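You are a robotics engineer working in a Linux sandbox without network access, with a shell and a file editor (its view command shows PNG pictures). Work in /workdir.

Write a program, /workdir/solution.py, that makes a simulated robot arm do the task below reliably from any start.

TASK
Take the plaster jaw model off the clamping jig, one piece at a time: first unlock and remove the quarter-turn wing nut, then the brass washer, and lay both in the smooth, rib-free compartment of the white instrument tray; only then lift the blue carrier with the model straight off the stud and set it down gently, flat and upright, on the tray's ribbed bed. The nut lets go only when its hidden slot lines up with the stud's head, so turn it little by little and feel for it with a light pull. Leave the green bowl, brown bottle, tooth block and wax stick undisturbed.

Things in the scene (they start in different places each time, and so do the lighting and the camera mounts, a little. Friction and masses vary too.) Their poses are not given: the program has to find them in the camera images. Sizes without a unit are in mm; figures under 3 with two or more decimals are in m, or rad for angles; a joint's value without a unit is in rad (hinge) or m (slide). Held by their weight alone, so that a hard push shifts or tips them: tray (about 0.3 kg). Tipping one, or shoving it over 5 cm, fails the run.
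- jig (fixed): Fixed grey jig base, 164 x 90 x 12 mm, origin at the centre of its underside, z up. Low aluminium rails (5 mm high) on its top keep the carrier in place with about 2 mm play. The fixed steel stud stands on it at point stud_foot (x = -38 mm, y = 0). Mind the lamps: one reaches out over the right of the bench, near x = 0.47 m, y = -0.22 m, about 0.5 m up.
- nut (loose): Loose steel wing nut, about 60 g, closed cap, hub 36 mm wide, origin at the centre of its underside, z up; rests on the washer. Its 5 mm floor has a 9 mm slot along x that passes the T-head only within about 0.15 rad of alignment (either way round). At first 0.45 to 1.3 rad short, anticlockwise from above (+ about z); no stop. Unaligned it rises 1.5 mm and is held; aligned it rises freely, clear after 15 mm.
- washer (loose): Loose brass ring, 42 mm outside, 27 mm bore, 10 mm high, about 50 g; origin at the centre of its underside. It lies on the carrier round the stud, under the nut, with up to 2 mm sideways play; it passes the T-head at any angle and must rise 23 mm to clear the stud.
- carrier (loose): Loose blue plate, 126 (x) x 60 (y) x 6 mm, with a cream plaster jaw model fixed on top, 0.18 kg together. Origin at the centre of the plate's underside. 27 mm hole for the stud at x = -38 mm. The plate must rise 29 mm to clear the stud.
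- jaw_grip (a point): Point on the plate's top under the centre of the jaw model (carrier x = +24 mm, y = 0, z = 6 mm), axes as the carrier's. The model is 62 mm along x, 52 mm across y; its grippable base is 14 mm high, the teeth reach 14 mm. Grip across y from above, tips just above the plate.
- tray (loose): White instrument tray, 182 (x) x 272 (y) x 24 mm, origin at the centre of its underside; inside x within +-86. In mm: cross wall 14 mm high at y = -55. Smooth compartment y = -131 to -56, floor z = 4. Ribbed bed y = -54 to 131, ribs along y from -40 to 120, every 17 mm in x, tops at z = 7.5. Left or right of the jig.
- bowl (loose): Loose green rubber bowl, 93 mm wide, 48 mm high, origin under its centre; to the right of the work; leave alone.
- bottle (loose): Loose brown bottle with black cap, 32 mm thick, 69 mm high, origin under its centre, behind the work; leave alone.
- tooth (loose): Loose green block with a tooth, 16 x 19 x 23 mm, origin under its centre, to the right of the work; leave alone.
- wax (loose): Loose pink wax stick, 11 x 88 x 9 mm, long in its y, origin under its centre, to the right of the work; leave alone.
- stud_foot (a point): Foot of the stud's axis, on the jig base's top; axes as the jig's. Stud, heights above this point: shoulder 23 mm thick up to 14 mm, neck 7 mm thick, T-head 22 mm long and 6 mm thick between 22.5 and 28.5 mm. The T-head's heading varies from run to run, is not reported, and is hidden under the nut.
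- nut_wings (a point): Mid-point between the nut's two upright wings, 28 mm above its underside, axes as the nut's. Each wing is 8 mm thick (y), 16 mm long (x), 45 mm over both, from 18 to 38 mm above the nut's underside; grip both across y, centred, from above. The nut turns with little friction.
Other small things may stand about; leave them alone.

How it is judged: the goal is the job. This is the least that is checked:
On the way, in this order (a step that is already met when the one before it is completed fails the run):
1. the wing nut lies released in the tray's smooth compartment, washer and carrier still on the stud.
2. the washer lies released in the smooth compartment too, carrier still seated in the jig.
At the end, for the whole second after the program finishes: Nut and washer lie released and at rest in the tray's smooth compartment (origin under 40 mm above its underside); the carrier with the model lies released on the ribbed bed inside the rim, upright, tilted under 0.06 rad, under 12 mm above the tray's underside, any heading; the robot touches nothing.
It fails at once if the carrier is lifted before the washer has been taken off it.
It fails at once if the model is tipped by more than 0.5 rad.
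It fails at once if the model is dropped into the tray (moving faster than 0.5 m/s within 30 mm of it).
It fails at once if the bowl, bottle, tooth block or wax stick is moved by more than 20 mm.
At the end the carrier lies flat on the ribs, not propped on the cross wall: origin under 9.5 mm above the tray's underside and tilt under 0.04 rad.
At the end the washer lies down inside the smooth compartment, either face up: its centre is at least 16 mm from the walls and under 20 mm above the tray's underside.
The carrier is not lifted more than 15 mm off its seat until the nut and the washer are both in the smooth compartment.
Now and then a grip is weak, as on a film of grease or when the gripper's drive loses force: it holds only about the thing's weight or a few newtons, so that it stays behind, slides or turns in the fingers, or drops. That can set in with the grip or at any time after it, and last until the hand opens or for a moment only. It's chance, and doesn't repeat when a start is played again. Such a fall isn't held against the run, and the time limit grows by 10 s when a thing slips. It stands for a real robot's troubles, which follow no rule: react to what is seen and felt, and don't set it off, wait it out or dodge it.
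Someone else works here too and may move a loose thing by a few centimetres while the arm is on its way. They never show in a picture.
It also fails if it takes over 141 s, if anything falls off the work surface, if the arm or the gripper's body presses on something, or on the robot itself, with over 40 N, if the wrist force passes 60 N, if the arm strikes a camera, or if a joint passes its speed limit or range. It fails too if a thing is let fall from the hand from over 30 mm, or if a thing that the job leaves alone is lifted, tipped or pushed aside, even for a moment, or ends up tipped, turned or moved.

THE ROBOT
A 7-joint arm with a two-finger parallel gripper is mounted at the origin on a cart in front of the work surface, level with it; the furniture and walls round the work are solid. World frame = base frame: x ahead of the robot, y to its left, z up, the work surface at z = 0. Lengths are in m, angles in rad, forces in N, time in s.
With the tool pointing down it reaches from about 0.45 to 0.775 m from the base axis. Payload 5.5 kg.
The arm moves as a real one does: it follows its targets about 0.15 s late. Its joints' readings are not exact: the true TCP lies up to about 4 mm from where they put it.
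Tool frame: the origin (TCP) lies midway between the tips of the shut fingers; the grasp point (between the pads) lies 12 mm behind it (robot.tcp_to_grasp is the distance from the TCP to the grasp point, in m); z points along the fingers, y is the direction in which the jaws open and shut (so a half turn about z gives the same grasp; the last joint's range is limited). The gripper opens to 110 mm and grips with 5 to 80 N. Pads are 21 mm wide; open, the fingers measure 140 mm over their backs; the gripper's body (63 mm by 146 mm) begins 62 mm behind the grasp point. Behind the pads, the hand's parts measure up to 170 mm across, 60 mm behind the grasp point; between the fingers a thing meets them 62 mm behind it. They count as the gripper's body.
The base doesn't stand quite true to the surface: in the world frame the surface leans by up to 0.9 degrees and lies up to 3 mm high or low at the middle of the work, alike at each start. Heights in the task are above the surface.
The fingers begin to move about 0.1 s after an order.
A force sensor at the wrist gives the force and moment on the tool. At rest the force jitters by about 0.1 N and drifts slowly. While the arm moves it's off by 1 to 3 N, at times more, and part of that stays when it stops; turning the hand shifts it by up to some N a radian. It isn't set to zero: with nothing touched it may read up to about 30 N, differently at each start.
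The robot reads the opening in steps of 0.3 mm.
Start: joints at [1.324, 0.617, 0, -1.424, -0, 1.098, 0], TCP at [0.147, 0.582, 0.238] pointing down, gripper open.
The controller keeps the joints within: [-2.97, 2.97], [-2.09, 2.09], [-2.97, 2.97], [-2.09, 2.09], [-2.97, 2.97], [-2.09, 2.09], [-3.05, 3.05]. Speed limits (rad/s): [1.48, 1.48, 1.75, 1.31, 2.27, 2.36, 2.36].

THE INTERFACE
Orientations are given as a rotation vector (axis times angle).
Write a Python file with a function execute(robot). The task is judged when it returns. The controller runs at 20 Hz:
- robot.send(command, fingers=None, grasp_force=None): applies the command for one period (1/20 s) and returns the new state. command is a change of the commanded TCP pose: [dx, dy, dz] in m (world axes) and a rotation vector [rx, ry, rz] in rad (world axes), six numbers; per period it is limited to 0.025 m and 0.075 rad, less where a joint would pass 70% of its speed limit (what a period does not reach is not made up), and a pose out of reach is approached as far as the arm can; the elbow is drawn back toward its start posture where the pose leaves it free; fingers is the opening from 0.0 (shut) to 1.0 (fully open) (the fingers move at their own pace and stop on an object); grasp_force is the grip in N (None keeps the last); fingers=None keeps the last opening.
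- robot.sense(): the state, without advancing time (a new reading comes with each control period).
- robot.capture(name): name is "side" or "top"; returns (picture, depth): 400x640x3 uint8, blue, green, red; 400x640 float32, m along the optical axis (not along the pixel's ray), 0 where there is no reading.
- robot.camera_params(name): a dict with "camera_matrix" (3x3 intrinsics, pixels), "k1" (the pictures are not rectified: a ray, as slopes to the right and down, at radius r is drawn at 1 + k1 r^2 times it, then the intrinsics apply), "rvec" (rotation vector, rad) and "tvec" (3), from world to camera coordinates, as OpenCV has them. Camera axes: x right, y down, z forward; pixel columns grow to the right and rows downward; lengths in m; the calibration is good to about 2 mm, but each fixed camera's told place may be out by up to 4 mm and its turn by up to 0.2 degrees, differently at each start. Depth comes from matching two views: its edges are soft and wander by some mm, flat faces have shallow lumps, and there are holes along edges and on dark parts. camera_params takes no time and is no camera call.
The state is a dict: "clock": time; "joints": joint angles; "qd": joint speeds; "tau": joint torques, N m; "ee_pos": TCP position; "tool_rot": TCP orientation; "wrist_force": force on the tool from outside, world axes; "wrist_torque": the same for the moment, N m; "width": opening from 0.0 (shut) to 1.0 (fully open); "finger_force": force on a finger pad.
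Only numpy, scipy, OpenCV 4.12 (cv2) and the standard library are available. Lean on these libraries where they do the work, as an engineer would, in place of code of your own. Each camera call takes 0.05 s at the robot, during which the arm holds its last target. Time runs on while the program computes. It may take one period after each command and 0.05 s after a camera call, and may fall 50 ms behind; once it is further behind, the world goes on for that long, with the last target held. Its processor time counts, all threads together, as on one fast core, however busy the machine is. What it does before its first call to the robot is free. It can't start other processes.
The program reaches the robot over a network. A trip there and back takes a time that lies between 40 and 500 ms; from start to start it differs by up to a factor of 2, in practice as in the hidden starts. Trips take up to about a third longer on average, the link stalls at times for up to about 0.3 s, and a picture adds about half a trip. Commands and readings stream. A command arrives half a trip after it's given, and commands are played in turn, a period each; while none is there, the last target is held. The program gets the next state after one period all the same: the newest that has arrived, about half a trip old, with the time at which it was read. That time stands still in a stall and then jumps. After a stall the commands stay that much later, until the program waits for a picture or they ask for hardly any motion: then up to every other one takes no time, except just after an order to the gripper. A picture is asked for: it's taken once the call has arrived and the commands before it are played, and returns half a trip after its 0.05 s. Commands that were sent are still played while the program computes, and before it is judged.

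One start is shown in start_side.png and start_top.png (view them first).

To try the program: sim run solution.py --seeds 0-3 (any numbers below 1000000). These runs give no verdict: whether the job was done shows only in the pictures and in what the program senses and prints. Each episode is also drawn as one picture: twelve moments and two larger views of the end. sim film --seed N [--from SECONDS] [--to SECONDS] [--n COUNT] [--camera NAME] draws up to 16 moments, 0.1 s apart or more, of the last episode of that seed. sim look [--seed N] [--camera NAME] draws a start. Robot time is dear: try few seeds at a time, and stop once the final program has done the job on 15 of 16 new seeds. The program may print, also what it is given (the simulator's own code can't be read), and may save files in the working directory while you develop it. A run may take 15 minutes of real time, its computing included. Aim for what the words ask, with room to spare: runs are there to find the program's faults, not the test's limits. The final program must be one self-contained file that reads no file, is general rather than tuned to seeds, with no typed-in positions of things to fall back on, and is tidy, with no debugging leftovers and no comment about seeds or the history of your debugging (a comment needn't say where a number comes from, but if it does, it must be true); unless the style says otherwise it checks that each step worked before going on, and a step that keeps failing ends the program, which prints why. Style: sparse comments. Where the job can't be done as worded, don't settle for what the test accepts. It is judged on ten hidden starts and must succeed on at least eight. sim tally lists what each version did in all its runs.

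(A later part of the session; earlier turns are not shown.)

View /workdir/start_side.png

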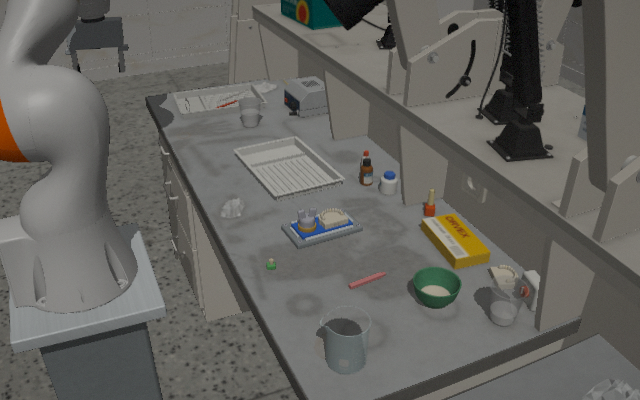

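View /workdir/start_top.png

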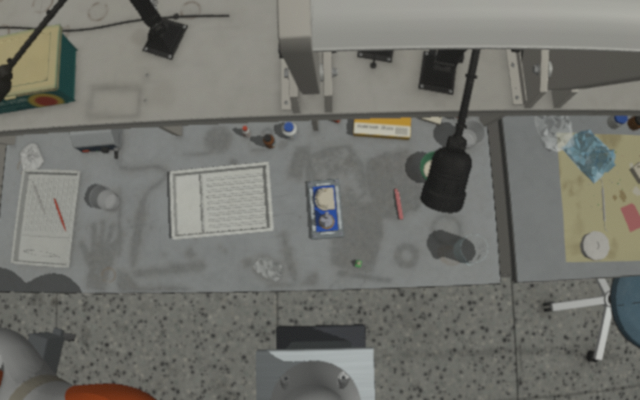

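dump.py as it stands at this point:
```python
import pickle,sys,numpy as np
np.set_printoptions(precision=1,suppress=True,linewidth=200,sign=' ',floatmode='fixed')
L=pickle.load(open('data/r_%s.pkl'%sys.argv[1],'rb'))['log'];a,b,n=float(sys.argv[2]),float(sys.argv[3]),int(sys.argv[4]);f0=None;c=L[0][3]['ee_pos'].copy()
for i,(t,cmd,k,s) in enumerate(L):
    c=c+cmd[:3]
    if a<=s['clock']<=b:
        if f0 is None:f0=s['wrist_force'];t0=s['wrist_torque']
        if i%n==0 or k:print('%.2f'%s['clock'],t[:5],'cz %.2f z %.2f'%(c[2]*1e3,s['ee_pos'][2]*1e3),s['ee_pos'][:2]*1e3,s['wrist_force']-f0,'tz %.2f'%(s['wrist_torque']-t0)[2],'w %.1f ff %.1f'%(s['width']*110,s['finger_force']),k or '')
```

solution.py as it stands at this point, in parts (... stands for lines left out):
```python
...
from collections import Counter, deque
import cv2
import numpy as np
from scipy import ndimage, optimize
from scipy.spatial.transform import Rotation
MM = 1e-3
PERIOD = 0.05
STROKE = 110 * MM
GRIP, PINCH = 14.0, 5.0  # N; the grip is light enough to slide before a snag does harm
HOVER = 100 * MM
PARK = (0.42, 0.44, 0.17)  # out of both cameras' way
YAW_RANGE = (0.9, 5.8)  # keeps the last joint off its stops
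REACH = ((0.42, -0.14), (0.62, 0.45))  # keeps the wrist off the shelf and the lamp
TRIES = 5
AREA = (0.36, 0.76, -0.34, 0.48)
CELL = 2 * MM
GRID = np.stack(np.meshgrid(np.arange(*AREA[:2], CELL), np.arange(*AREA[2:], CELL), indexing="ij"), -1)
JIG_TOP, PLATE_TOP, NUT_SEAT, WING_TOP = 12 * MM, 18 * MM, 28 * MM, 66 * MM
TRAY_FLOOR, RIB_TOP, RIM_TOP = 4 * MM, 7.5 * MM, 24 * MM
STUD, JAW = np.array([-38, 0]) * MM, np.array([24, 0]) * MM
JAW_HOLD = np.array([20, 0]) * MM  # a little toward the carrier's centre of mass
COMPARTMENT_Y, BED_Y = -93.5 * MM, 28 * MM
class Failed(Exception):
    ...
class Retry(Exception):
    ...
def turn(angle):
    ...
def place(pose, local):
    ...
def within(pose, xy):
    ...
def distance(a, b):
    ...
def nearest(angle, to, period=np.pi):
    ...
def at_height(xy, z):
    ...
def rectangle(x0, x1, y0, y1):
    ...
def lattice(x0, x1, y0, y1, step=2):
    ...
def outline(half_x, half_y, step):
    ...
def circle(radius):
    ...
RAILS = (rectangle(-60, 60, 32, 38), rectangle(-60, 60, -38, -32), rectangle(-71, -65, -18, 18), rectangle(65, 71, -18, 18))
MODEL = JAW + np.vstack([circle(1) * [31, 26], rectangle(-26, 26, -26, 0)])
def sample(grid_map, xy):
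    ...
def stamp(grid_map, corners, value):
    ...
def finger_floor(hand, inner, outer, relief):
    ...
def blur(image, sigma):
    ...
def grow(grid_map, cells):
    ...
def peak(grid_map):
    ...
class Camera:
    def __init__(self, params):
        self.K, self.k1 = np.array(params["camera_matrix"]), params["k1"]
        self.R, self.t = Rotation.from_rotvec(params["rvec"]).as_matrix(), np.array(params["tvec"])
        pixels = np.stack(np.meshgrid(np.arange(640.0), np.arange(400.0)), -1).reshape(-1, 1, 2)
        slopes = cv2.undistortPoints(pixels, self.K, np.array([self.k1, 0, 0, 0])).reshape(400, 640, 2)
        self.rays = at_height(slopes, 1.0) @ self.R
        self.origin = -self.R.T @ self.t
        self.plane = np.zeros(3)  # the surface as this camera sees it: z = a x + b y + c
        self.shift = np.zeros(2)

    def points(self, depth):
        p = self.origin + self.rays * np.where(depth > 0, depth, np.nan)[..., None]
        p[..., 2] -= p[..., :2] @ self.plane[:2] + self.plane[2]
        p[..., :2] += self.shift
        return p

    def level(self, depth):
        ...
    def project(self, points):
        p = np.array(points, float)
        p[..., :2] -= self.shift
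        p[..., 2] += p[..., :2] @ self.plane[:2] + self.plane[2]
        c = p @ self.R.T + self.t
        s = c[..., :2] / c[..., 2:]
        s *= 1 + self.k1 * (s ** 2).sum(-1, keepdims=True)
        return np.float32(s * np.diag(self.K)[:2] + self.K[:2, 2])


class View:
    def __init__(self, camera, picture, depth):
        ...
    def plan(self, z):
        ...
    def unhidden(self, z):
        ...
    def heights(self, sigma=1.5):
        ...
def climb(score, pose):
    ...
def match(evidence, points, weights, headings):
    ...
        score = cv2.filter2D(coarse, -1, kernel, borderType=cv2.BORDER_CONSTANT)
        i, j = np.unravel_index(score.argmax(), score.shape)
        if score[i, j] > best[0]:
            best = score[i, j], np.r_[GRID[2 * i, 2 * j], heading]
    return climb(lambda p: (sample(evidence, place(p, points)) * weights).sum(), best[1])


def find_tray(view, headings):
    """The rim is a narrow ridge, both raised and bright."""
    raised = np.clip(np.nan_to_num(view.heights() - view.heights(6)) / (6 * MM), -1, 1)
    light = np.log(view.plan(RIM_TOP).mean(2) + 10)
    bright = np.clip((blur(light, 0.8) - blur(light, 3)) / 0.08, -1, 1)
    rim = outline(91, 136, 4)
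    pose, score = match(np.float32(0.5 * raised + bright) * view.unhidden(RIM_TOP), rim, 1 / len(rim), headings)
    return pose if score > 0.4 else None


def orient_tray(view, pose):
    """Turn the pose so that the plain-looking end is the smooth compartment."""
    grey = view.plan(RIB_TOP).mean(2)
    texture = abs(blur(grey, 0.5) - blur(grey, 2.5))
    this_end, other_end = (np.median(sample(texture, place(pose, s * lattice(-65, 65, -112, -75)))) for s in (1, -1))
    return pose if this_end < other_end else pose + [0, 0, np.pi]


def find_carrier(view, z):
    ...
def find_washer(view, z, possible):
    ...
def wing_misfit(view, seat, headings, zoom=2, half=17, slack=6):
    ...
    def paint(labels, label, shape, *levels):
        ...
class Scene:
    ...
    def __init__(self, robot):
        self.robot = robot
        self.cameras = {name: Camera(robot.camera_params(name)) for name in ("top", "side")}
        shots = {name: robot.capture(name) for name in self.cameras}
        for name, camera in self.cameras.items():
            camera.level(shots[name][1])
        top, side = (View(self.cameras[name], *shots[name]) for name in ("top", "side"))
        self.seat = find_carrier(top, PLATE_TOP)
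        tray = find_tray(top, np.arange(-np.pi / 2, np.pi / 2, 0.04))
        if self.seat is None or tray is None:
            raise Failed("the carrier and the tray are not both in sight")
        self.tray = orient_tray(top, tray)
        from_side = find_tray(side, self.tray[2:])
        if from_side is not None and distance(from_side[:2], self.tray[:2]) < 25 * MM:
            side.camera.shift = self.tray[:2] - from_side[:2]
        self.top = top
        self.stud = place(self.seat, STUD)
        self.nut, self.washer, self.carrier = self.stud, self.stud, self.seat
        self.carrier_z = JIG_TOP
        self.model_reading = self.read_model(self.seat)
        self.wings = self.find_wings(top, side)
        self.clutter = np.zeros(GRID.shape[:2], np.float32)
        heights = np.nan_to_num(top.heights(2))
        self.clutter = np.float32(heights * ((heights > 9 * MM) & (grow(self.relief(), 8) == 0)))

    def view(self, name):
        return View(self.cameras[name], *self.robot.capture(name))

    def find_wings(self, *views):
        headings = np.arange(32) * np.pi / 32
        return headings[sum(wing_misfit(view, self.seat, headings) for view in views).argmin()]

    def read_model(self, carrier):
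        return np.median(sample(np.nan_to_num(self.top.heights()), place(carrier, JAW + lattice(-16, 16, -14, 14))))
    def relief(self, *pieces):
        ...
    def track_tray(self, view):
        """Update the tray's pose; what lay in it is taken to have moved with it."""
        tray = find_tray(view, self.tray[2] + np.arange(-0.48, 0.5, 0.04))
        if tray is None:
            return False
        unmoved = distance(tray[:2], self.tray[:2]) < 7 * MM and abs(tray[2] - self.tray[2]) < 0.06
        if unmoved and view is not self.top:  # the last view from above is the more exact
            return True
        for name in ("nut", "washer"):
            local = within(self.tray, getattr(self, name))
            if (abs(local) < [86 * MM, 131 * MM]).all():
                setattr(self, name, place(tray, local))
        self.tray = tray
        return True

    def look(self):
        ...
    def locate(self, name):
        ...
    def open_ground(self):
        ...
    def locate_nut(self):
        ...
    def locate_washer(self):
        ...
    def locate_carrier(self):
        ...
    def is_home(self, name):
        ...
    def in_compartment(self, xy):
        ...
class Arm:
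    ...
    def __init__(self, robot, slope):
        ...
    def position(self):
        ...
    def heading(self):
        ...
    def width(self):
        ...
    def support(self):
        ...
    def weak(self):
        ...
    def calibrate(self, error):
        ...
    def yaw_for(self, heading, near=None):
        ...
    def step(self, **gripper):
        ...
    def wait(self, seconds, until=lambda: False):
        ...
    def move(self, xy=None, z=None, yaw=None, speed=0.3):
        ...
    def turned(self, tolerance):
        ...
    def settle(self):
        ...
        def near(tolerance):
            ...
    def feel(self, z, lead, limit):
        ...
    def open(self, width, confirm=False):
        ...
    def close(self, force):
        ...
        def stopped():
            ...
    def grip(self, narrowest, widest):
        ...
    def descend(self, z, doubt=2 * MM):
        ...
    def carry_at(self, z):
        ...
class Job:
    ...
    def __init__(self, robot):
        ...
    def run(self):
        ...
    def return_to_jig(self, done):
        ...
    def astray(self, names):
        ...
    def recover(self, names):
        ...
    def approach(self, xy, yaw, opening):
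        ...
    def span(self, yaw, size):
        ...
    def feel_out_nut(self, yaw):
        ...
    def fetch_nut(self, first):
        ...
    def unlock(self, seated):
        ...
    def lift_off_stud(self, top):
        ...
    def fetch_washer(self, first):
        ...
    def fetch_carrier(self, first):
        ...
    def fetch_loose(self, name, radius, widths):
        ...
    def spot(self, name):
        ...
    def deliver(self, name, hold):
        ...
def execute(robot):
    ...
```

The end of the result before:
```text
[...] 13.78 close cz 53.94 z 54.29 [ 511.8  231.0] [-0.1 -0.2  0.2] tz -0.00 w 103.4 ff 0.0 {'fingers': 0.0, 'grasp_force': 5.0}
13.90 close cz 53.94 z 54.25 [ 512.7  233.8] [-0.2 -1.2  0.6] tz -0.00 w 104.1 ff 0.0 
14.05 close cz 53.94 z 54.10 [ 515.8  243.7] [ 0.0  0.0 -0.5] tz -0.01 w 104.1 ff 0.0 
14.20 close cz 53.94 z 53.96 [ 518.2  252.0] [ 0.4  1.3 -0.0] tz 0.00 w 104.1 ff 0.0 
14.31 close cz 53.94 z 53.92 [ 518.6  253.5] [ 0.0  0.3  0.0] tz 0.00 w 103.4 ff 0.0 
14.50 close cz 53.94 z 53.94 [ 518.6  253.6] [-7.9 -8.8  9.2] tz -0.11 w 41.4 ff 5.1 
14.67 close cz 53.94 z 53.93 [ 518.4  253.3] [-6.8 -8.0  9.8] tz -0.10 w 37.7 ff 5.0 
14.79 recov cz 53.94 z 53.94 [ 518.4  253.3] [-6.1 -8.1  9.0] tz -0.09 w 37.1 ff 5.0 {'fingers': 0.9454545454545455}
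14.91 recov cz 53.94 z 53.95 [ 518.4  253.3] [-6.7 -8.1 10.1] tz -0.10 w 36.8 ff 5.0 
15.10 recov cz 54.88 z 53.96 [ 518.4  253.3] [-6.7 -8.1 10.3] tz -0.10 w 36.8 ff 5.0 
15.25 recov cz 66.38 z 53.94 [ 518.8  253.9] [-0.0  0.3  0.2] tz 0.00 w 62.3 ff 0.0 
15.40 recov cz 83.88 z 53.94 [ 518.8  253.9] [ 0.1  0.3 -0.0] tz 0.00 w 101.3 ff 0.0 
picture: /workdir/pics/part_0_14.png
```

```bash
cd /workdir; python3 dump.py 23950 80 89.5 2; python3 dump.py 20693 80.5 84.8 2;python3 dump.py 33561 52 57 3;  python3 - <<'E'
import pickle,cv2,numpy as np
o=[]
R=pickle.load(open('data/r_33561.pkl','rb'));P=R['pics']
o.append(np.hstack([cv2.resize(p[3][0][s],(450,450),interpolation=2) for p,s in((P[0],np.s_[195:245,195:245]),(P[1],np.s_[125:180,230:285]),(P[2],np.s_[195:245,195:245]),(P[3],np.s_[125:180,230:285]))]))
R=pickle.load(open('data/r_43409.pkl','rb'));P=R['pics']
o.append(np.hstack([cv2.resize(p[3][0][70:220,200:350],(450,450),interpolation=2) for p in (P[1],P[3],P[-2],P[-1])]))
cv2.imwrite('a.png',np.vstack(o))
E
```

View /workdir/a.png

View /workdir/pics/part_0_14.png

```text
80.10 fetch cz 106.32 z 106.31 [585.5 -52.3] [ 0.0  0.0  0.0] tz 0.00 w 50.8 ff 0.0 {'fingers': 0.6545454545454547}
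80.17 fetch cz 106.32 z 106.32 [585.5 -52.3] [-0.1 -0.0  0.0] tz 0.01 w 50.8 ff 0.0 
80.24 fetch cz 106.32 z 106.31 [585.5 -52.3] [-0.0  0.0  0.0] tz 0.01 w 50.8 ff 0.0 
80.28 fetch cz 106.32 z 106.31 [585.5 -52.3] [-0.1  0.1  0.1] tz 0.00 w 50.8 ff 0.0 
80.38 fetch cz 105.43 z 106.33 [585.5 -52.3] [-0.1  0.0 -0.0] tz 0.00 w 50.8 ff 0.0 
80.58 fetch cz 99.05 z 106.32 [585.5 -52.4] [-0.0  0.1  0.1] tz 0.00 w 50.8 ff 0.0 
80.65 fetch cz 88.04 z 106.30 [585.5 -52.3] [ 0.0  0.0  0.0] tz 0.00 w 55.5 ff 0.0 
80.72 fetch cz 74.27 z 106.30 [585.5 -52.3] [ 0.0  0.0  0.0] tz 0.00 w 68.5 ff 0.0 
80.79 fetch cz 59.57 z 106.31 [585.5 -52.3] [-0.1 -0.1  0.1] tz -0.00 w 71.0 ff 0.0 
80.89 fetch cz 45.80 z 106.30 [585.5 -52.3] [-0.0  0.1  0.1] tz -0.00 w 72.0 ff 0.0 
81.07 fetch cz 34.80 z 104.56 [585.6 -52.4] [ 0.0 -0.0  1.2] tz 0.00 w 72.0 ff 0.0 
81.17 fetch cz 28.41 z 98.64 [585.7 -52.5] [-0.7 -0.4  1.4] tz 0.01 w 72.0 ff 0.0 
81.27 fetch cz 27.52 z 88.47 [585.7 -52.6] [-0.6  0.4  1.0] tz 0.01 w 72.0 ff 0.0 
81.37 fetch cz 27.52 z 75.44 [585.7 -52.7] [-0.4 -0.7  0.7] tz 0.01 w 72.0 ff 0.0 
81.46 fetch cz 27.52 z 62.51 [585.7 -52.9] [-0.4 -0.1 -0.2] tz 0.01 w 72.0 ff 0.0 
81.56 fetch cz 27.52 z 48.97 [585.7 -53.0] [-0.2  0.1 -0.3] tz 0.01 w 72.0 ff 0.0 
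81.65 fetch cz 27.52 z 38.66 [585.7 -53.1] [ 0.1 -1.2 -1.1] tz -0.00 w 72.0 ff 0.0 
81.77 fetch cz 27.52 z 30.51 [585.5 -53.2] [-0.2 -0.2 -1.0] tz 0.01 w 72.0 ff 0.0 
81.87 fetch cz 27.52 z 28.25 [585.6 -53.2] [-0.5 -0.1 -0.4] tz 0.01 w 72.0 ff 0.0 
81.97 fetch cz 27.52 z 27.69 [585.6 -53.2] [-0.4 -0.0  0.2] tz 0.02 w 72.0 ff 0.0 
82.05 feel cz 26.72 z 27.57 [585.7 -53.2] [-0.3 -0.1  0.3] tz 0.01 w 72.0 ff 0.0 
82.17 feel cz 26.35 z 27.54 [585.7 -53.2] [-0.3 -0.0  0.2] tz 0.01 w 72.0 ff 0.0 
82.26 feel cz 26.32 z 27.52 [585.7 -53.2] [-0.2 -0.1  0.2] tz 0.01 w 72.0 ff 0.0 
82.36 feel cz 26.32 z 27.52 [585.7 -53.2] [-0.3 -0.0  0.2] tz 0.01 w 72.0 ff 0.0 
82.47 feel cz 26.32 z 27.52 [585.7 -53.2] [-0.3 -0.0  0.2] tz 0.01 w 72.0 ff 0.0 
82.55 feel cz 26.28 z 27.41 [585.7 -53.2] [-0.2  0.1  0.3] tz 0.01 w 72.0 ff 0.0 
82.65 feel cz 25.98 z 26.89 [585.7 -53.2] [-0.0  0.2 -0.0] tz 0.01 w 72.0 ff 0.0 
82.77 feel cz 25.52 z 26.45 [585.7 -53.2] [-0.3  0.1  0.0] tz 0.01 w 72.0 ff 0.0 
82.88 feel cz 25.52 z 26.36 [585.7 -53.3] [-0.1  0.0 -0.0] tz 0.01 w 72.0 ff 0.0 
82.97 feel cz 25.52 z 26.32 [585.7 -53.2] [-0.1  0.0  0.0] tz 0.01 w 72.0 ff 0.0 
83.07 feel cz 25.52 z 26.31 [585.7 -53.2] [-0.1  0.1  0.0] tz 0.01 w 72.0 ff 0.0 
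83.17 feel cz 25.52 z 26.27 [585.7 -53.2] [-0.2 -0.0  0.0] tz 0.01 w 72.0 ff 0.0 
83.27 feel cz 25.52 z 26.05 [585.7 -53.2] [-0.1 -0.1  0.1] tz 0.00 w 72.0 ff 0.0 
83.38 feel cz 25.52 z 25.68 [585.7 -53.2] [-0.1  0.1 -0.0] tz -0.00 w 72.0 ff 0.0 
83.42 close cz 25.52 z 25.60 [585.7 -53.2] [ 0.0 -0.1 -0.0] tz -0.01 w 72.0 ff 0.0 {'fingers': 0.0, 'grasp_force': 14.0}
83.47 close cz 25.52 z 25.56 [585.7 -53.2] [ 0.0 -0.1 -0.1] tz -0.00 w 72.0 ff 0.0 
83.54 close cz 25.52 z 25.53 [585.7 -53.3] [-0.0 -0.1 -0.0] tz -0.00 w 72.0 ff 0.0 
83.66 close cz 25.52 z 25.52 [585.7 -53.3] [-0.0 -0.1 -0.1] tz 0.00 w 72.0 ff 0.0 
83.78 close cz 25.52 z 25.52 [585.7 -53.2] [-0.0 -0.0 -0.1] tz -0.00 w 72.0 ff 0.0 
83.88 close cz 25.52 z 25.53 [585.7 -53.2] [ 0.0 -0.1 -0.1] tz 0.00 w 72.0 ff 0.0 
83.97 close cz 25.52 z 25.53 [585.7 -53.3] [-0.1  0.0  0.1] tz -0.00 w 71.4 ff 0.0 
84.08 close cz 25.52 z 25.52 [585.7 -53.3] [ 0.1  0.4 -0.3] tz -0.00 w 51.1 ff 14.0 
84.14 close cz 25.52 z 25.51 [585.7 -53.3] [ 0.0 -0.2 -0.1] tz -0.01 w 51.1 ff 14.0 
84.22 feel cz 28.86 z 25.51 [585.7 -53.3] [ 0.2 -0.2 -0.3] tz -0.00 w 51.1 ff 14.0 
84.38 feel cz 30.51 z 25.51 [585.7 -53.2] [ 0.0 -0.2 -0.2] tz 0.00 w 51.1 ff 14.0 
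84.46 feel cz 30.52 z 25.51 [585.7 -53.3] [ 0.1 -0.2 -0.4] tz 0.00 w 51.1 ff 14.0 
84.57 feel cz 30.52 z 25.52 [585.7 -53.3] [ 0.2 -0.2 -0.5] tz 0.01 w 51.1 ff 14.0 
84.67 feel cz 30.52 z 25.51 [585.7 -53.3] [ 0.2 -0.2 -0.5] tz 0.01 w 51.1 ff 14.0 
84.78 feel cz 30.54 z 25.94 [585.6 -53.2] [ 0.1 -0.2 -1.5] tz 0.00 w 51.1 ff 14.0 
84.87 feel cz 31.70 z 27.94 [585.6 -53.2] [-0.4 -0.4 -1.7] tz 0.05 w 51.1 ff 14.0 
84.95 feel cz 34.07 z 29.58 [585.6 -53.3] [-0.3 -0.4 -1.3] tz 0.05 w 51.1 ff 14.0 
85.00 feel cz 34.58 z 30.04 [585.7 -53.3] [-0.3 -0.5 -1.3] tz 0.06 w 51.1 ff 14.0 
85.16 feel cz 35.25 z 30.43 [585.6 -53.2] [-0.0 -0.6 -1.4] tz 0.06 w 51.1 ff 14.0 
85.22 feel cz 35.45 z 30.45 [585.6 -53.3] [-0.0 -0.6 -1.4] tz 0.06 w 50.8 ff 14.0 
85.28 feel cz 35.46 z 30.47 [585.6 -53.3] [-0.0 -0.7 -1.4] tz 0.06 w 50.8 ff 14.0 
85.33 feel cz 35.49 z 30.49 [585.6 -53.3] [-0.0 -0.7 -1.7] tz 0.06 w 50.8 ff 14.0 
85.56 feel cz 35.49 z 33.05 [585.6 -53.2] [ 0.0 -1.1 -0.7] tz 0.06 w 50.8 ff 14.0 
85.67 feel cz 38.74 z 34.35 [585.6 -53.2] [ 0.2 -1.1 -0.8] tz 0.05 w 50.2 ff 14.0 
85.75 feel cz 39.72 z 34.97 [585.7 -53.3] [-0.5 -3.3 11.4] tz 0.05 w 49.9 ff 16.2 
85.83 feel cz 40.26 z 35.49 [586.0 -53.4] [-0.4 -3.4 10.6] tz 0.04 w 49.2 ff 16.0 
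85.95 recov cz 40.49 z 36.55 [586.7 -55.0] [ -1.2 -22.3  31.6] tz 0.07 w 42.1 ff 27.7 {'fingers': 0.6545454545454547}
86.08 recov cz 40.49 z 36.56 [586.7 -55.0] [ -0.6 -22.1  30.7] tz 0.07 w 41.8 ff 27.1 
86.17 recov cz 40.49 z 36.57 [586.7 -55.0] [ -0.4 -22.3  30.0] tz 0.08 w 41.8 ff 26.9 
86.28 recov cz 41.44 z 37.15 [586.3 -55.2] [ -1.7 -25.5  14.2] tz 0.08 w 40.5 ff 18.8 
86.34 recov cz 48.26 z 38.22 [586.2 -55.4] [  1.8 -28.9   7.5] tz 0.17 w 39.6 ff 14.4 
86.46 recov cz 59.68 z 39.74 [586.1 -55.5] [  1.8 -28.2   7.5] tz 0.17 w 38.3 ff 14.4 
86.56 recov cz 73.40 z 40.47 [586.1 -55.5] [  1.8 -28.5   7.4] tz 0.16 w 37.7 ff 14.4 
86.65 recov cz 87.13 z 40.52 [585.8 -53.9] [-0.1  1.7 -0.7] tz -0.00 w 49.2 ff 0.0 
86.78 recov cz 98.55 z 40.46 [585.6 -53.1] [-0.2 -0.1 -0.2] tz 0.01 w 70.1 ff 0.0 
86.87 recov cz 105.36 z 40.54 [585.6 -53.1] [-0.2  0.0 -0.6] tz 0.00 w 71.7 ff 0.0 
86.97 recov cz 106.44 z 42.36 [585.5 -53.0] [ 0.2  0.2 -1.4] tz 0.00 w 72.0 ff 0.0 
87.05 recov cz 107.35 z 47.26 [585.5 -53.0] [-0.8  0.3 -1.0] tz 0.00 w 72.0 ff 0.0 
87.17 recov cz 109.08 z 60.13 [585.6 -52.8] [ 0.3  0.0 -0.6] tz 0.01 w 72.0 ff 0.0 
87.23 recov cz 111.53 z 67.60 [585.6 -52.8] [-0.4 -0.9 -0.2] tz 0.01 w 72.0 ff 0.0 
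87.31 recov cz 114.61 z 77.61 [585.7 -52.7] [-0.2  0.1  0.0] tz 0.00 w 72.0 ff 0.0 
87.44 recov cz 118.22 z 93.85 [585.7 -52.5] [ 0.2  0.2  0.9] tz 0.01 w 72.0 ff 0.0 
87.53 recov cz 122.27 z 100.95 [585.7 -52.4] [ 0.3  0.1  1.5] tz 0.01 w 72.0 ff 0.0 
87.62 recov cz 126.65 z 105.00 [585.4 -51.7] [ 0.5 -1.2  0.5] tz 0.00 w 72.0 ff 0.0 
87.77 recov cz 131.27 z 107.23 [582.7 -43.9] [ 1.1 -1.3  0.1] tz 0.01 w 72.0 ff 0.0 
87.88 recov cz 136.04 z 109.19 [578.3 -30.1] [ 0.2 -1.8 -0.2] tz -0.00 w 72.0 ff 0.0 
87.92 recov cz 140.85 z 110.13 [576.0 -23.1] [ 0.4 -1.6 -0.5] tz 0.00 w 72.0 ff 0.0 
88.02 recov cz 145.62 z 112.84 [569.5  -2.5] [ 0.4 -1.3 -1.1] tz 0.00 w 72.0 ff 0.0 
88.16 recov cz 150.24 z 117.63 [ 557.7   34.1] [ 0.4 -0.8  0.4] tz 0.00 w 72.0 ff 0.0 
88.25 recov cz 154.62 z 121.23 [ 548.8   61.6] [ 0.1 -0.1 -0.7] tz 0.00 w 72.0 ff 0.0 
88.31 recov cz 158.66 z 123.68 [ 542.7   80.4] [ 0.7 -0.7 -0.1] tz 0.00 w 72.0 ff 0.0 
88.40 recov cz 162.27 z 127.73 [ 532.7  111.4] [ 0.6 -2.3 -0.2] tz -0.01 w 72.0 ff 0.0 
88.56 recov cz 165.35 z 135.12 [ 514.3  167.9] [-1.0 -0.2 -1.1] tz -0.00 w 72.0 ff 0.0 
88.63 recov cz 167.81 z 138.69 [ 505.3  195.3] [-1.7  0.1  0.5] tz 0.01 w 72.0 ff 0.0 
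88.72 recov cz 169.54 z 143.05 [ 494.4  228.7] [-0.7  1.2  0.8] tz 0.00 w 72.0 ff 0.0 
88.83 recov cz 170.45 z 147.72 [ 482.6  264.5] [-0.1  0.3 -0.2] tz -0.00 w 72.0 ff 0.0 
80.54 close cz 21.11 z 21.21 [ 555.9  265.0] [ 0.0  0.0  0.0] tz 0.00 w 72.0 ff 0.0 {'fingers': 0.0, 'grasp_force': 14.0}
80.61 close cz 21.11 z 21.14 [ 555.9  265.1] [-0.1 -0.1  0.1] tz -0.00 w 72.0 ff 0.0 
80.67 close cz 21.11 z 21.13 [ 555.9  265.1] [-0.1 -0.1  0.1] tz 0.01 w 72.0 ff 0.0 
80.82 close cz 21.11 z 21.11 [ 555.9  265.1] [-0.1 -0.1  0.2] tz 0.00 w 72.0 ff 0.0 
80.87 close cz 21.11 z 21.10 [ 555.9  265.1] [-0.0 -0.2  0.2] tz -0.00 w 72.0 ff 0.0 
80.99 close cz 21.11 z 21.10 [ 555.9  265.1] [-0.0 -0.1  0.1] tz -0.00 w 72.0 ff 0.0 
81.10 close cz 21.11 z 21.10 [ 555.9  265.1] [-0.4 -0.5  0.3] tz -0.00 w 51.1 ff 14.0 
81.21 close cz 21.11 z 21.10 [ 555.9  265.1] [-0.1 -0.2  0.0] tz -0.00 w 51.1 ff 14.0 
81.30 feel cz 24.44 z 21.11 [ 555.9  265.1] [-0.2 -0.2 -0.0] tz 0.01 w 51.1 ff 14.0 
81.42 feel cz 26.10 z 21.10 [ 555.9  265.1] [-0.1 -0.3 -0.0] tz 0.01 w 51.1 ff 14.0 
81.47 feel cz 26.10 z 21.10 [ 555.9  265.1] [-0.0 -0.3 -0.2] tz 0.01 w 51.1 ff 14.0 
81.57 feel cz 26.10 z 21.10 [ 555.9  265.1] [ 0.0 -0.3 -0.2] tz 0.01 w 51.1 ff 14.0 
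81.70 feel cz 26.18 z 21.52 [ 555.8  265.0] [-0.1 -0.3 -1.7] tz 0.00 w 51.1 ff 14.0 
81.81 feel cz 27.46 z 23.94 [ 555.8  265.1] [-0.1 -0.5 -1.3] tz 0.01 w 51.1 ff 14.0 
81.92 feel cz 29.92 z 25.55 [ 555.9  265.1] [ 0.2 -0.4 -1.7] tz 0.02 w 51.1 ff 14.0 
81.99 feel cz 30.80 z 25.87 [ 555.8  265.1] [ 0.3 -0.5 -1.8] tz 0.02 w 51.1 ff 14.0 
82.06 feel cz 30.91 z 25.98 [ 555.8  265.1] [ 0.1 -0.4 -1.8] tz 0.01 w 51.1 ff 14.0 
82.19 feel cz 31.03 z 26.14 [ 555.8  265.1] [ 0.4 -0.3 -2.1] tz 0.01 w 51.1 ff 14.0 
82.28 feel cz 31.31 z 26.88 [ 555.8  265.1] [ 0.3 -0.3 -2.1] tz 0.01 w 51.1 ff 14.0 
82.40 feel cz 33.18 z 29.07 [ 555.8  265.1] [ 0.3 -0.6 -1.5] tz 0.03 w 51.1 ff 14.0 
82.47 feel cz 34.33 z 29.96 [ 555.8  265.2] [ 0.2 -0.7 -1.3] tz 0.03 w 51.1 ff 14.0 
82.61 feel cz 35.56 z 30.71 [ 555.8  265.2] [ 0.1 -0.5 -1.6] tz 0.03 w 51.1 ff 14.0 
82.67 feel cz 35.73 z 30.83 [ 555.8  265.2] [ 0.2 -0.6 -1.8] tz 0.03 w 51.1 ff 14.0 
82.82 feel cz 36.06 z 31.35 [ 555.8  265.1] [ 0.0 -0.7 -2.3] tz 0.03 w 50.8 ff 14.0 
82.90 feel cz 36.74 z 32.50 [ 555.8  265.2] [-0.3 -0.7 -1.9] tz 0.03 w 50.8 ff 14.0 
82.97 feel cz 37.75 z 33.45 [ 555.8  265.2] [-0.1 -0.7 -1.8] tz 0.03 w 50.8 ff 14.0 
83.10 feel cz 39.04 z 34.96 [ 555.8  265.2] [-0.1 -0.5 -1.5] tz 0.03 w 50.8 ff 14.0 
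83.17 feel cz 40.14 z 35.41 [ 555.8  265.2] [ 0.1 -0.6 -1.7] tz 0.03 w 50.8 ff 14.0 
83.32 feel cz 40.58 z 35.95 [ 555.8  265.2] [-0.2 -0.5 -1.6] tz 0.03 w 50.8 ff 14.0 
83.42 feel cz 41.23 z 36.67 [ 555.8  265.2] [ 0.1 -0.6 -1.9] tz 0.02 w 50.8 ff 14.0 
83.52 feel cz 42.12 z 37.61 [ 555.8  265.3] [ 0.2 -0.2 -2.1] tz 0.01 w 50.5 ff 14.0 
83.62 feel cz 43.18 z 38.92 [ 555.9  265.5] [  2.1  29.9  10.7] tz 0.16 w 37.7 ff 15.1 
83.64 recov cz 43.18 z 39.57 [ 556.2  266.7] [  0.7  30.1  11.4] tz 0.16 w 34.0 ff 14.8 {'fingers': 0.6545454545454547}
83.66 recov cz 43.18 z 39.91 [ 556.3  267.2] [  0.4  30.3  12.0] tz 0.16 w 32.4 ff 14.9 
83.79 recov cz 43.18 z 41.22 [ 556.4  268.1] [-0.0 28.1 11.8] tz 0.15 w 29.6 ff 14.9 
83.91 recov cz 43.18 z 41.99 [ 556.4  268.1] [-0.1 28.1 12.4] tz 0.16 w 28.7 ff 15.0 
84.02 recov cz 46.92 z 42.89 [ 556.4  268.1] [-0.3 28.0 13.3] tz 0.16 w 27.7 ff 15.2 
84.11 recov cz 56.44 z 43.67 [ 556.4  268.1] [  1.2  15.8   9.9] tz 0.06 w 27.4 ff 8.4 
84.17 recov cz 69.16 z 43.30 [ 556.0  266.1] [ 0.1 -1.8 -0.5] tz -0.00 w 41.1 ff 0.0 
84.32 recov cz 82.52 z 43.17 [ 555.9  265.4] [ 0.5 -0.1  0.3] tz 0.00 w 70.4 ff 0.0 
84.41 recov cz 93.96 z 43.47 [ 555.8  265.4] [ 0.5 -0.3 -0.6] tz 0.00 w 71.7 ff 0.0 
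84.50 recov cz 100.91 z 46.23 [ 555.8  265.4] [ 0.6 -0.2 -0.6] tz -0.00 w 72.0 ff 0.0 
84.62 recov cz 102.21 z 55.43 [ 555.8  265.5] [ 0.2 -0.6 -1.0] tz 0.01 w 72.0 ff 0.0 
84.72 recov cz 104.58 z 67.04 [ 555.8  265.7] [ 0.4  0.1 -0.6] tz -0.00 w 72.0 ff 0.0 
52.12 fetch cz 51.27 z 52.55 [ 519.9  243.8] [-0.1  0.1 -0.2] tz 0.00 w 7.8 ff 14.0 
52.29 fetch cz 51.27 z 52.46 [ 519.9  243.8] [-0.5 -0.1  2.5] tz 0.00 w 7.8 ff 14.0 
52.40 fetch cz 52.67 z 51.84 [ 519.9  243.8] [-0.6 -0.3  3.9] tz -0.01 w 7.8 ff 14.0 
52.58 fetch cz 52.67 z 51.29 [ 519.9  243.8] [-1.0 -0.3  3.4] tz 0.01 w 7.8 ff 14.0 
52.74 fetch cz 52.67 z 51.25 [ 519.9  243.8] [-1.0 -0.1  3.8] tz 0.03 w 7.8 ff 14.0 
52.84 feel cz 52.67 z 51.25 [ 519.9  243.8] [-0.6 -0.1  4.0] tz 0.03 w 7.8 ff 14.0 
53.04 feel cz 52.67 z 52.24 [ 519.9  243.8] [-0.7 -0.2  3.8] tz 0.03 w 7.8 ff 14.0 
53.18 feel cz 53.11 z 52.54 [ 519.9  243.8] [-0.4  0.0  1.2] tz 0.02 w 7.8 ff 14.0 
53.33 feel cz 53.86 z 52.57 [ 519.9  243.8] [-0.3  0.1  0.7] tz 0.03 w 7.8 ff 14.0 
53.50 feel cz 53.87 z 52.57 [ 519.9  243.8] [-0.3  0.1  0.9] tz 0.02 w 7.8 ff 14.0 
53.64 feel cz 53.87 z 52.57 [ 519.9  243.8] [-0.4  0.1  0.9] tz 0.02 w 7.8 ff 14.0 
53.73 feel cz 53.87 z 52.58 [ 519.9  243.8] [-0.3 -0.0  0.8] tz 0.02 w 7.8 ff 14.0 
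53.92 fetch cz 52.17 z 53.09 [ 519.7  243.7] [  2.8   1.2 -16.8] tz 0.05 w 7.8 ff 14.0 
54.07 fetch cz 51.67 z 53.22 [ 519.7  243.7] [  3.6   1.6 -19.8] tz 0.06 w 7.8 ff 14.0 
54.21 fetch cz 51.67 z 53.23 [ 519.7  243.7] [  3.7   1.6 -20.2] tz 0.06 w 7.8 ff 14.0 
54.38 fetch cz 51.67 z 53.24 [ 519.7  243.7] [  3.7   1.7 -19.9] tz 0.07 w 7.8 ff 14.0 
54.54 fetch cz 52.37 z 52.67 [ 519.7  243.7] [-1.3 -0.6  2.1] tz 0.03 w 7.8 ff 14.0 
54.68 fetch cz 53.07 z 51.86 [ 519.9  243.8] [-1.0 -0.4  3.8] tz 0.02 w 7.8 ff 14.0 
54.77 fetch cz 53.07 z 51.71 [ 519.9  243.8] [-1.2 -0.2  3.7] tz 0.02 w 7.8 ff 14.0 
55.00 feel cz 53.07 z 51.65 [ 519.9  243.8] [-0.8  0.1  3.6] tz 0.05 w 7.8 ff 14.0 
55.12 feel cz 53.07 z 51.79 [ 519.9  243.8] [-1.0  0.1  3.4] tz 0.05 w 7.8 ff 14.0 
55.28 feel cz 53.07 z 52.78 [ 519.9  243.8] [-0.4  0.0  0.1] tz 0.05 w 7.8 ff 14.0 
55.42 fetch cz 51.67 z 52.90 [ 519.8  243.8] [-0.2  0.2 -1.2] tz 0.05 w 7.8 ff 14.0 
55.59 fetch cz 51.67 z 52.91 [ 519.8  243.8] [-0.0  0.3 -1.5] tz 0.06 w 7.8 ff 14.0 
55.75 fetch cz 51.67 z 52.90 [ 519.8  243.8] [ 0.1  0.4 -1.5] tz 0.06 w 7.8 ff 14.0 
55.84 fetch cz 51.67 z 52.92 [ 519.8  243.8] [ 0.0  0.4 -1.5] tz 0.05 w 7.8 ff 14.0 
55.98 fetch cz 53.07 z 52.65 [ 519.9  243.8] [-0.9 -0.1  2.8] tz 0.04 w 7.8 ff 14.0 
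56.19 fetch cz 53.07 z 51.72 [ 519.9  243.8] [-1.0  0.1  3.4] tz 0.04 w 7.8 ff 14.0 
56.30 fetch cz 53.07 z 51.66 [ 519.9  243.8] [-1.2 -0.4  4.0] tz 0.07 w 7.8 ff 14.0 
56.48 feel cz 53.07 z 51.65 [ 519.9  243.8] [-0.8  0.1  3.7] tz 0.08 w 7.8 ff 14.0 
56.63 feel cz 53.07 z 52.23 [ 519.9  243.8] [-0.7 -0.3  3.8] tz 0.07 w 7.8 ff 14.0 
56.79 feel cz 53.07 z 52.95 [ 519.9  243.8] [-0.5 -0.1  3.1] tz 0.08 w 7.8 ff 14.0 
56.95 feel cz 54.31 z 53.02 [ 519.9  243.8] [-0.5 -0.1  2.8] tz 0.08 w 7.8 ff 14.0
```

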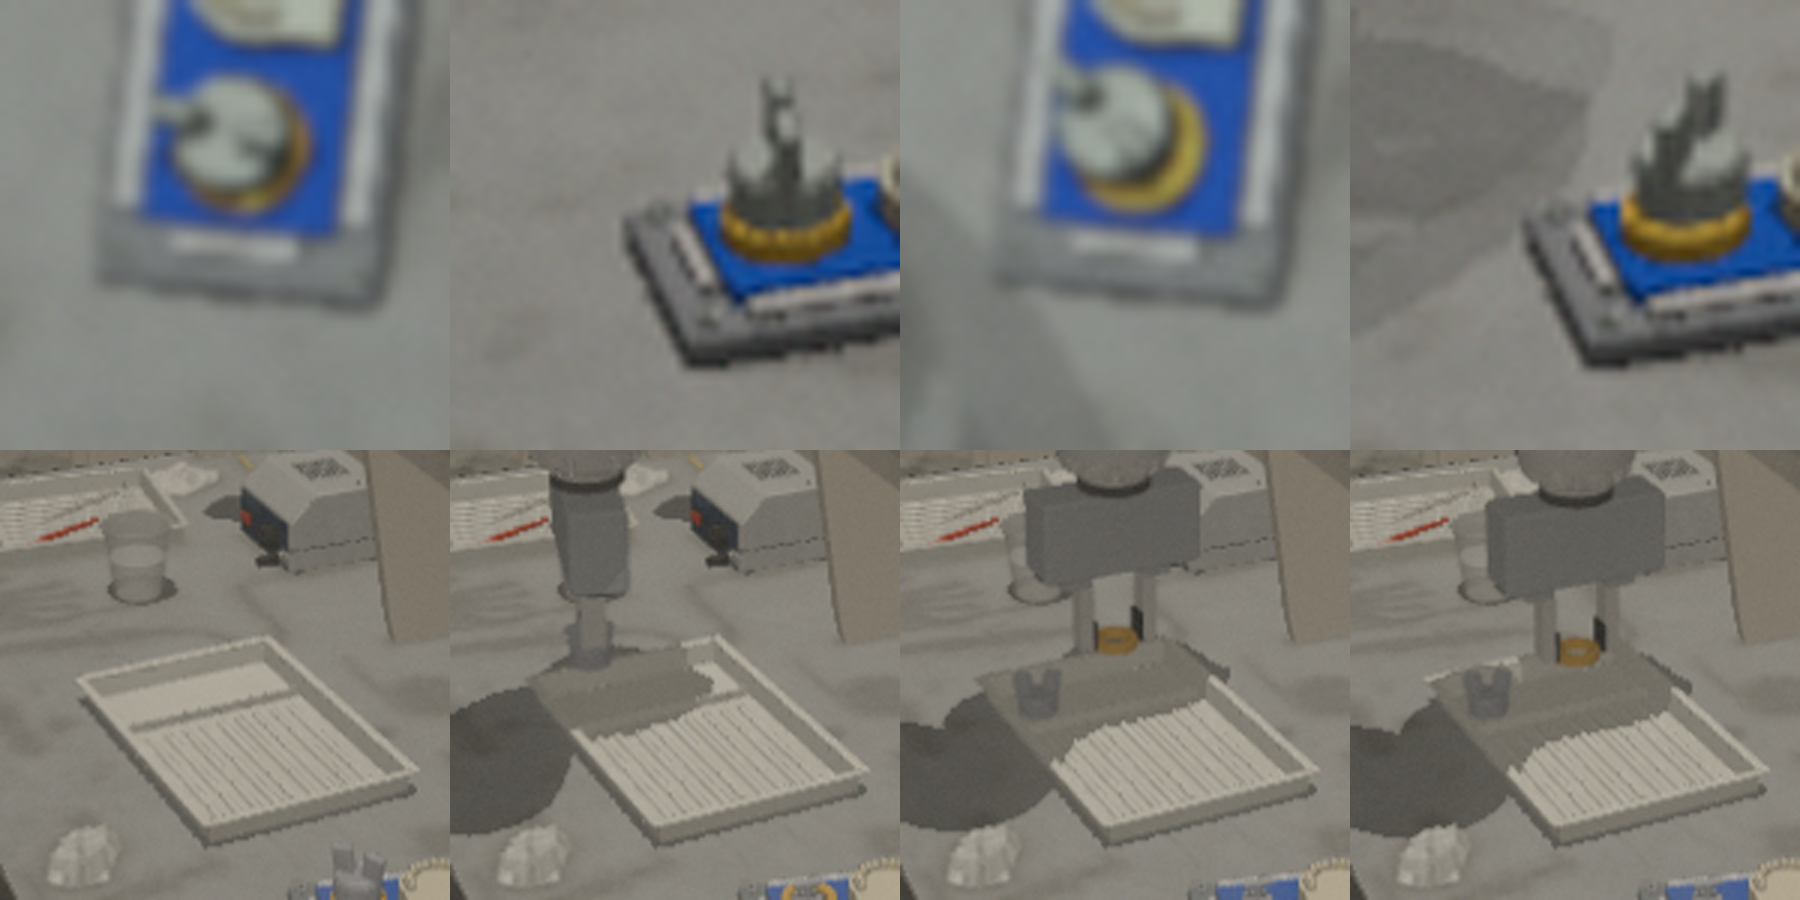

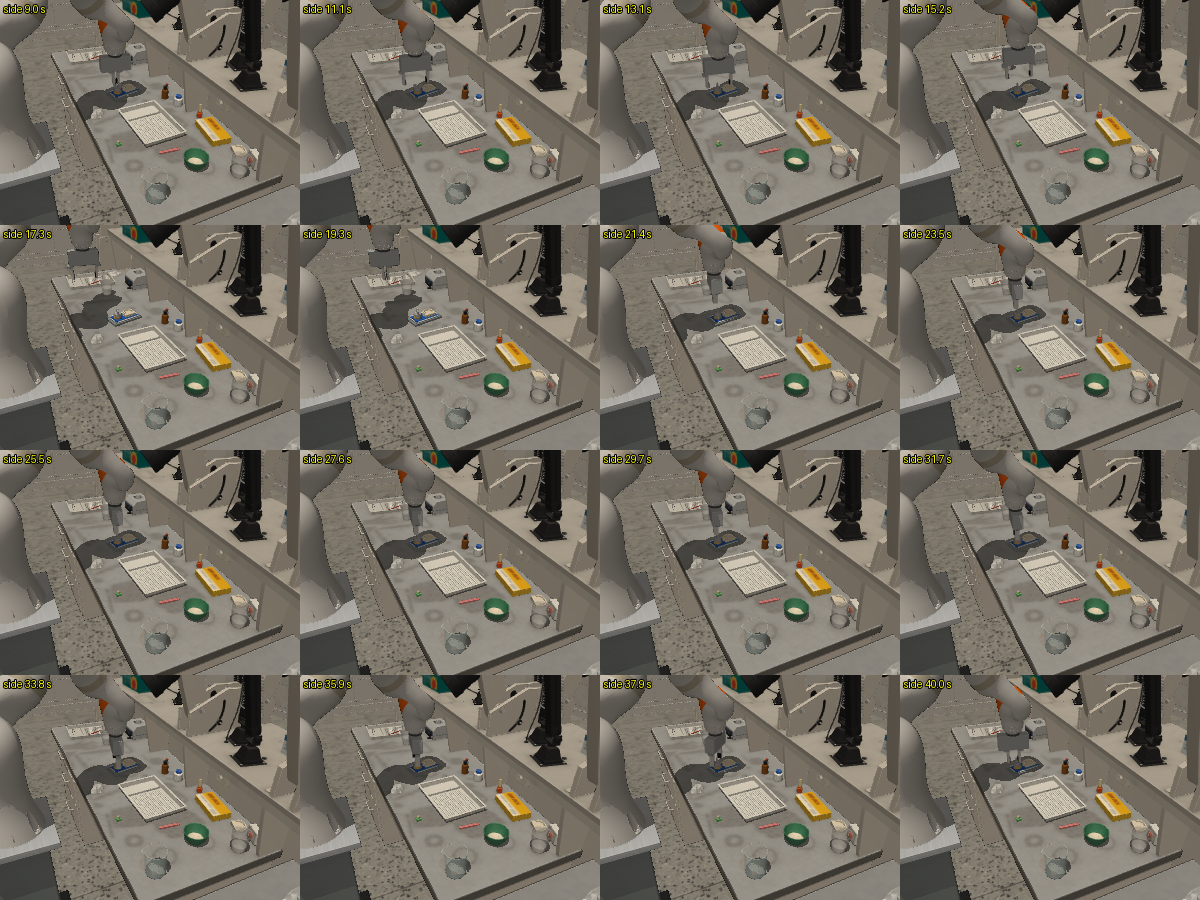

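```bash
cd /workdir; cat > traytest.py <<'E'
import pickle,glob,numpy as np,solution as S
from solution import *
np.set_printoptions(precision=2,suppress=True,legacy='1.25',linewidth=200)
class R:
    def __init__(s,d):s.d=d;s.i=0
    def camera_params(s,n):return s.d['cam'][n]
    def capture(s,n):s.i+=1;return s.d['pics'][s.i-1][3]
mv={'67598':34.2,'20693':35.4,'33561':66.3,'21407':5.9,'28839':6.2,'10013':5.8}
rim=outline(91,136,4);res=[]
for f in sorted(glob.glob('old/r_*.pkl')+glob.glob('data/r_*.pkl')):
    d=pickle.load(open(f,'rb'));sc=Scene(R(d));t0=sc.tray.copy();k=f.split('_')[1][:-4]
    tops=[p for p in d['pics'] if p[0]=='top'];sc.track_tray(View(sc.cameras['top'],*tops[-1][3]));T=sc.tray.copy()
    if k in mv:
        e=min((l[3] for l in d['log']),key=lambda s:abs(s['clock']-mv[k]))['ee_pos'];print(k,'moved at',e,'dist',np.linalg.norm(e-np.r_[t0[:2],0]),distance(e[:2],t0[:2]),(T-t0)*1e3)
    for n,t,tag,p in d['pics'][2:]:
        if n!='side' or t<mv.get(k,0):continue
        v=View(sc.cameras['side'],*p);u=v.unhidden(RIM_TOP)
        raised=np.clip(np.nan_to_num(v.heights()-v.heights(6))/(6*MM),-1,1)
        light=np.log(v.plan(RIM_TOP).mean(2)+10);bright=np.clip((blur(light,.8)-blur(light,3))/.08,-1,1)
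        b2=np.clip((blur(light,.8)-cv2.morphologyEx(blur(light,.8),cv2.MORPH_OPEN,np.ones((9,9))))/.08,0,1)
        row=[]
        for ev in(.5*raised+bright,raised+.5*bright,1.5*raised,raised+.5*b2,raised+b2):
            ev=np.float32(ev)*u
            p1,s1=match(ev,rim,1/len(rim),T[2]+np.arange(-.2,.21,.04))
            alt=max(sample(blur(ev,1),place(np.r_[place(T,[dx,dy]),T[2]],rim)).mean() for dx,dy in np.r_[[(0,y) for y in np.arange(-.09,.09,.003) if abs(y)>.015],[(x,0) for x in np.arange(-.06,.06,.003) if abs(x)>.015]])
            tr=climb(lambda q:sample(blur(ev,1),place(q,rim)).mean(),T)[1]
            row+=[distance(place(p1,[0,-.093]),place(T,[0,-.093]))*1e3,s1,tr-alt]
        res.append(row)
res=np.array(res);print(len(res));print(np.percentile(res,[0,5,50,95,100],axis=0))
E
python3 traytest.py
```

```text
20693 moved at [0.51 0.22 0.08] dist 0.2705541682882165 0.25736042641017176 [-17.37 -26.82   1.85]
33561 moved at [0.52 0.22 0.08] dist 0.2786425769519997 0.2658912200321293 [ 19.63  -3.06 -16.53]
10013 moved at [0.45 0.29 0.14] dist 0.18942618605161146 0.12250378230241689 [ 9.08 13.05 -1.28]
21407 moved at [0.44 0.31 0.15] dist 0.1924803886544361 0.12307252406515408 [16.56 -8.83 -0.26]
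28839 moved at [0.5  0.25 0.08] dist 0.3120186576779661 0.3025628633419389 [-12.47  21.09  -1.1 ]
67598 moved at [0.52 0.15 0.08] dist 0.22148752545048897 0.20490373128866257 [-19.66 -11.02  -2.56]
57
[[ 0.18  0.52 -0.01  1.14  0.5  -0.06 10.86  0.61  0.06  6.34  0.64  0.02  2.1   0.83 -0.01]
 [ 0.28  0.55  0.    2.25  0.53 -0.04 11.16  0.67  0.09  7.88  0.66  0.04  3.03  0.89  0.07]
 [ 1.08  0.84  0.13 13.72  0.69  0.1  14.34  0.84  0.24 13.4   0.84  0.16  9.21  1.15  0.18]
 [12.36  1.03  0.22 20.46  0.92  0.21 19.62  1.1   0.44 19.18  1.09  0.28 17.19  1.45  0.33]
 [39.48  1.1   0.31 22.52  0.99  0.22 23.59  1.18  0.47 21.9   1.12  0.31 20.07  1.5   0.37]]
```

```bash
cd /workdir; python3 - <<'E'
s=open('solution.py').read()
def rep(a,b):
    global s
    assert s.count(a)==1,a
    s=s.replace(a,b)
def between(a,b,new):
    global s
    i,j=s.index(a),s.index(b);assert i<j;s=s[:i]+new+s[j:]
rep("        self.shift = np.zeros(2)\n","        self.picture_shift, self.depth_shift = np.zeros(2), np.zeros(2)\n")
rep("p[..., :2] += self.shift","p[..., :2] += self.depth_shift")
rep("p[..., :2] -= self.shift","p[..., :2] -= self.picture_shift")
between('def find_tray','def orient_tray','''def rim_cues(view):
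    """The tray's rim is a narrow ridge, both raised and bright; shadows spoil only the second cue."""
    raised = np.clip(np.nan_to_num(view.heights() - view.heights(6)) / (6 * MM), -1, 1)
    light = np.log(view.plan(RIM_TOP).mean(2) + 10)
    bright = np.clip((blur(light, 0.8) - blur(light, 3)) / 0.08, -1, 1)
    return np.float32([raised, bright]) * view.unhidden(RIM_TOP)


def find_tray(evidence, headings):
    rim = outline(91, 136, 4)
    pose, score = match(evidence, rim, 1 / len(rim), headings)
    return pose if score > 0.3 else None


''')
rep("find_tray(top, np","find_tray(rim_cues(top).mean(0), np")
between("        from_side = find_tray","        self.top = top\n",'''        self.register(side)
''')
rep('''    def find_wings(self''','''    def register(self, view):
        """Shift a camera's depth and picture so that each shows the tray where the top camera does."""
        for cue, shift in zip(rim_cues(view), (view.camera.depth_shift, view.camera.picture_shift)):
            seen = find_tray(cue * (grow(self.near_rim(), 10) > 0), self.tray[2:])
            if seen is not None and distance(seen[:2], self.tray[:2]) < 30 * MM:
                shift += self.tray[:2] - seen[:2]

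    def find_wings(self''')
rep("find_tray(cue * (grow(self.near_rim(), 10) > 0), self.tray[2:])","find_tray(cue, self.tray[2:])")
rep("tray = find_tray(view, self.tray[2] + np.arange(-0.48, 0.5, 0.04))","tray = find_tray(rim_cues(view).mean(0), self.tray[2] + np.arange(-0.48, 0.5, 0.04))")
open('solution.py','w').write(s)
t=open('traytest.py').read()
t=t.replace("for ev in(.5*raised+bright,raised+.5*bright,1.5*raised,raised+.5*b2,raised+b2)","for ev in(.33*raised+.67*bright,.5*raised+.5*bright,.67*raised+.33*bright,raised)")
t=t.replace("    tops=","    print(k,sc.cameras['side'].depth_shift*1e3,sc.cameras['side'].picture_shift*1e3,t0*1e3)\n    tops=")
open('traytest.py','w').write(t)
E
python3 traytest.py
```

```text
20693 [ 0.36 -7.09] [6.8  5.24] [ 567.08  -28.71 3039.59]
20693 moved at [0.51 0.22 0.08] dist 0.27056729329757107 0.25737422424607853 [-17.28 -26.79   1.46]
23950 [-4.05 -8.91] [1.3  6.66] [ 536.44  254.02 3158.21]
26452 [-3.58 -6.42] [2.83 9.52] [ 551.61  246.71 3109.34]
33561 [ -6.85 -10.8 ] [-0.07  1.1 ] [ 552.14  -44.92 3210.93]
33561 moved at [0.52 0.22 0.08] dist 0.2786085655381624 0.26585557731775283 [ 19.53  -3.14 -14.92]
43409 [ -0.95 -13.87] [6.15 3.29] [ 553.22  247.48 3201.66]
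44242 [ -6.45 -14.15] [-2.9   2.81] [ 532.83  267.06 3049.71]
58704 [ 2.49 -4.99] [7.89 5.45] [ 540.48  -24.11 3061.97]
10013 [-4.6  -2.68] [ 3.44 16.16] [ 565.68  251.89 3113.96]
10013 moved at [0.45 0.29 0.14] dist 0.1894164994267009 0.12248880345322839 [ 9.42 13.13 -3.27]
21407 [  3.65 -13.84] [ 5.51 -0.14] [ 558.68  263.92 3050.75]
21407 moved at [0.44 0.31 0.15] dist 0.19243393598116154 0.12299986130238905 [16.64 -9.09  1.94]
28839 [ -7.59 -13.97] [-2.62 -3.06] [ 533.6   -50.53 3074.49]
28839 moved at [0.5  0.25 0.08] dist 0.3120043553164164 0.30254811397681136 [-12.44  21.08  -1.59]
30141 [-5.27 -9.48] [2.65 8.42] [ 551.54  251.66 3069.63]
30282 [-2.69 -9.58] [4.64 5.04] [ 561.84  -30.68 3050.82]
34553 [-12.78  -7.85] [-6.85  5.07] [ 547.53  -21.23 3125.63]
52237 [-2.44 -7.25] [4.98 3.81] [ 555.02  -26.7  3206.18]
58417 [ -8.69 -12.61] [-1.37  2.26] [ 570.58  258.87 3108.77]
67598 [  1.77 -17.23] [ 8.78 -4.25] [ 570.61  -44.45 3225.51]
67598 moved at [0.52 0.15 0.08] dist 0.22159402657304314 0.20501884737430845 [-19.93 -11.01  -2.97]
57
[[0.15 0.48 0.03 0.28 0.47 0.08 0.19 0.46 0.12 0.29 0.41 0.12]
 [0.2  0.49 0.08 0.3  0.48 0.11 0.33 0.48 0.14 0.51 0.45 0.13]
 [0.99 0.66 0.16 0.86 0.63 0.18 1.04 0.6  0.2  2.14 0.57 0.19]
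 [2.19 0.8  0.26 2.43 0.78 0.27 2.46 0.75 0.28 4.62 0.73 0.28]
 [7.84 0.86 0.28 5.65 0.83 0.3  2.89 0.79 0.31 5.56 0.78 0.29]]
```

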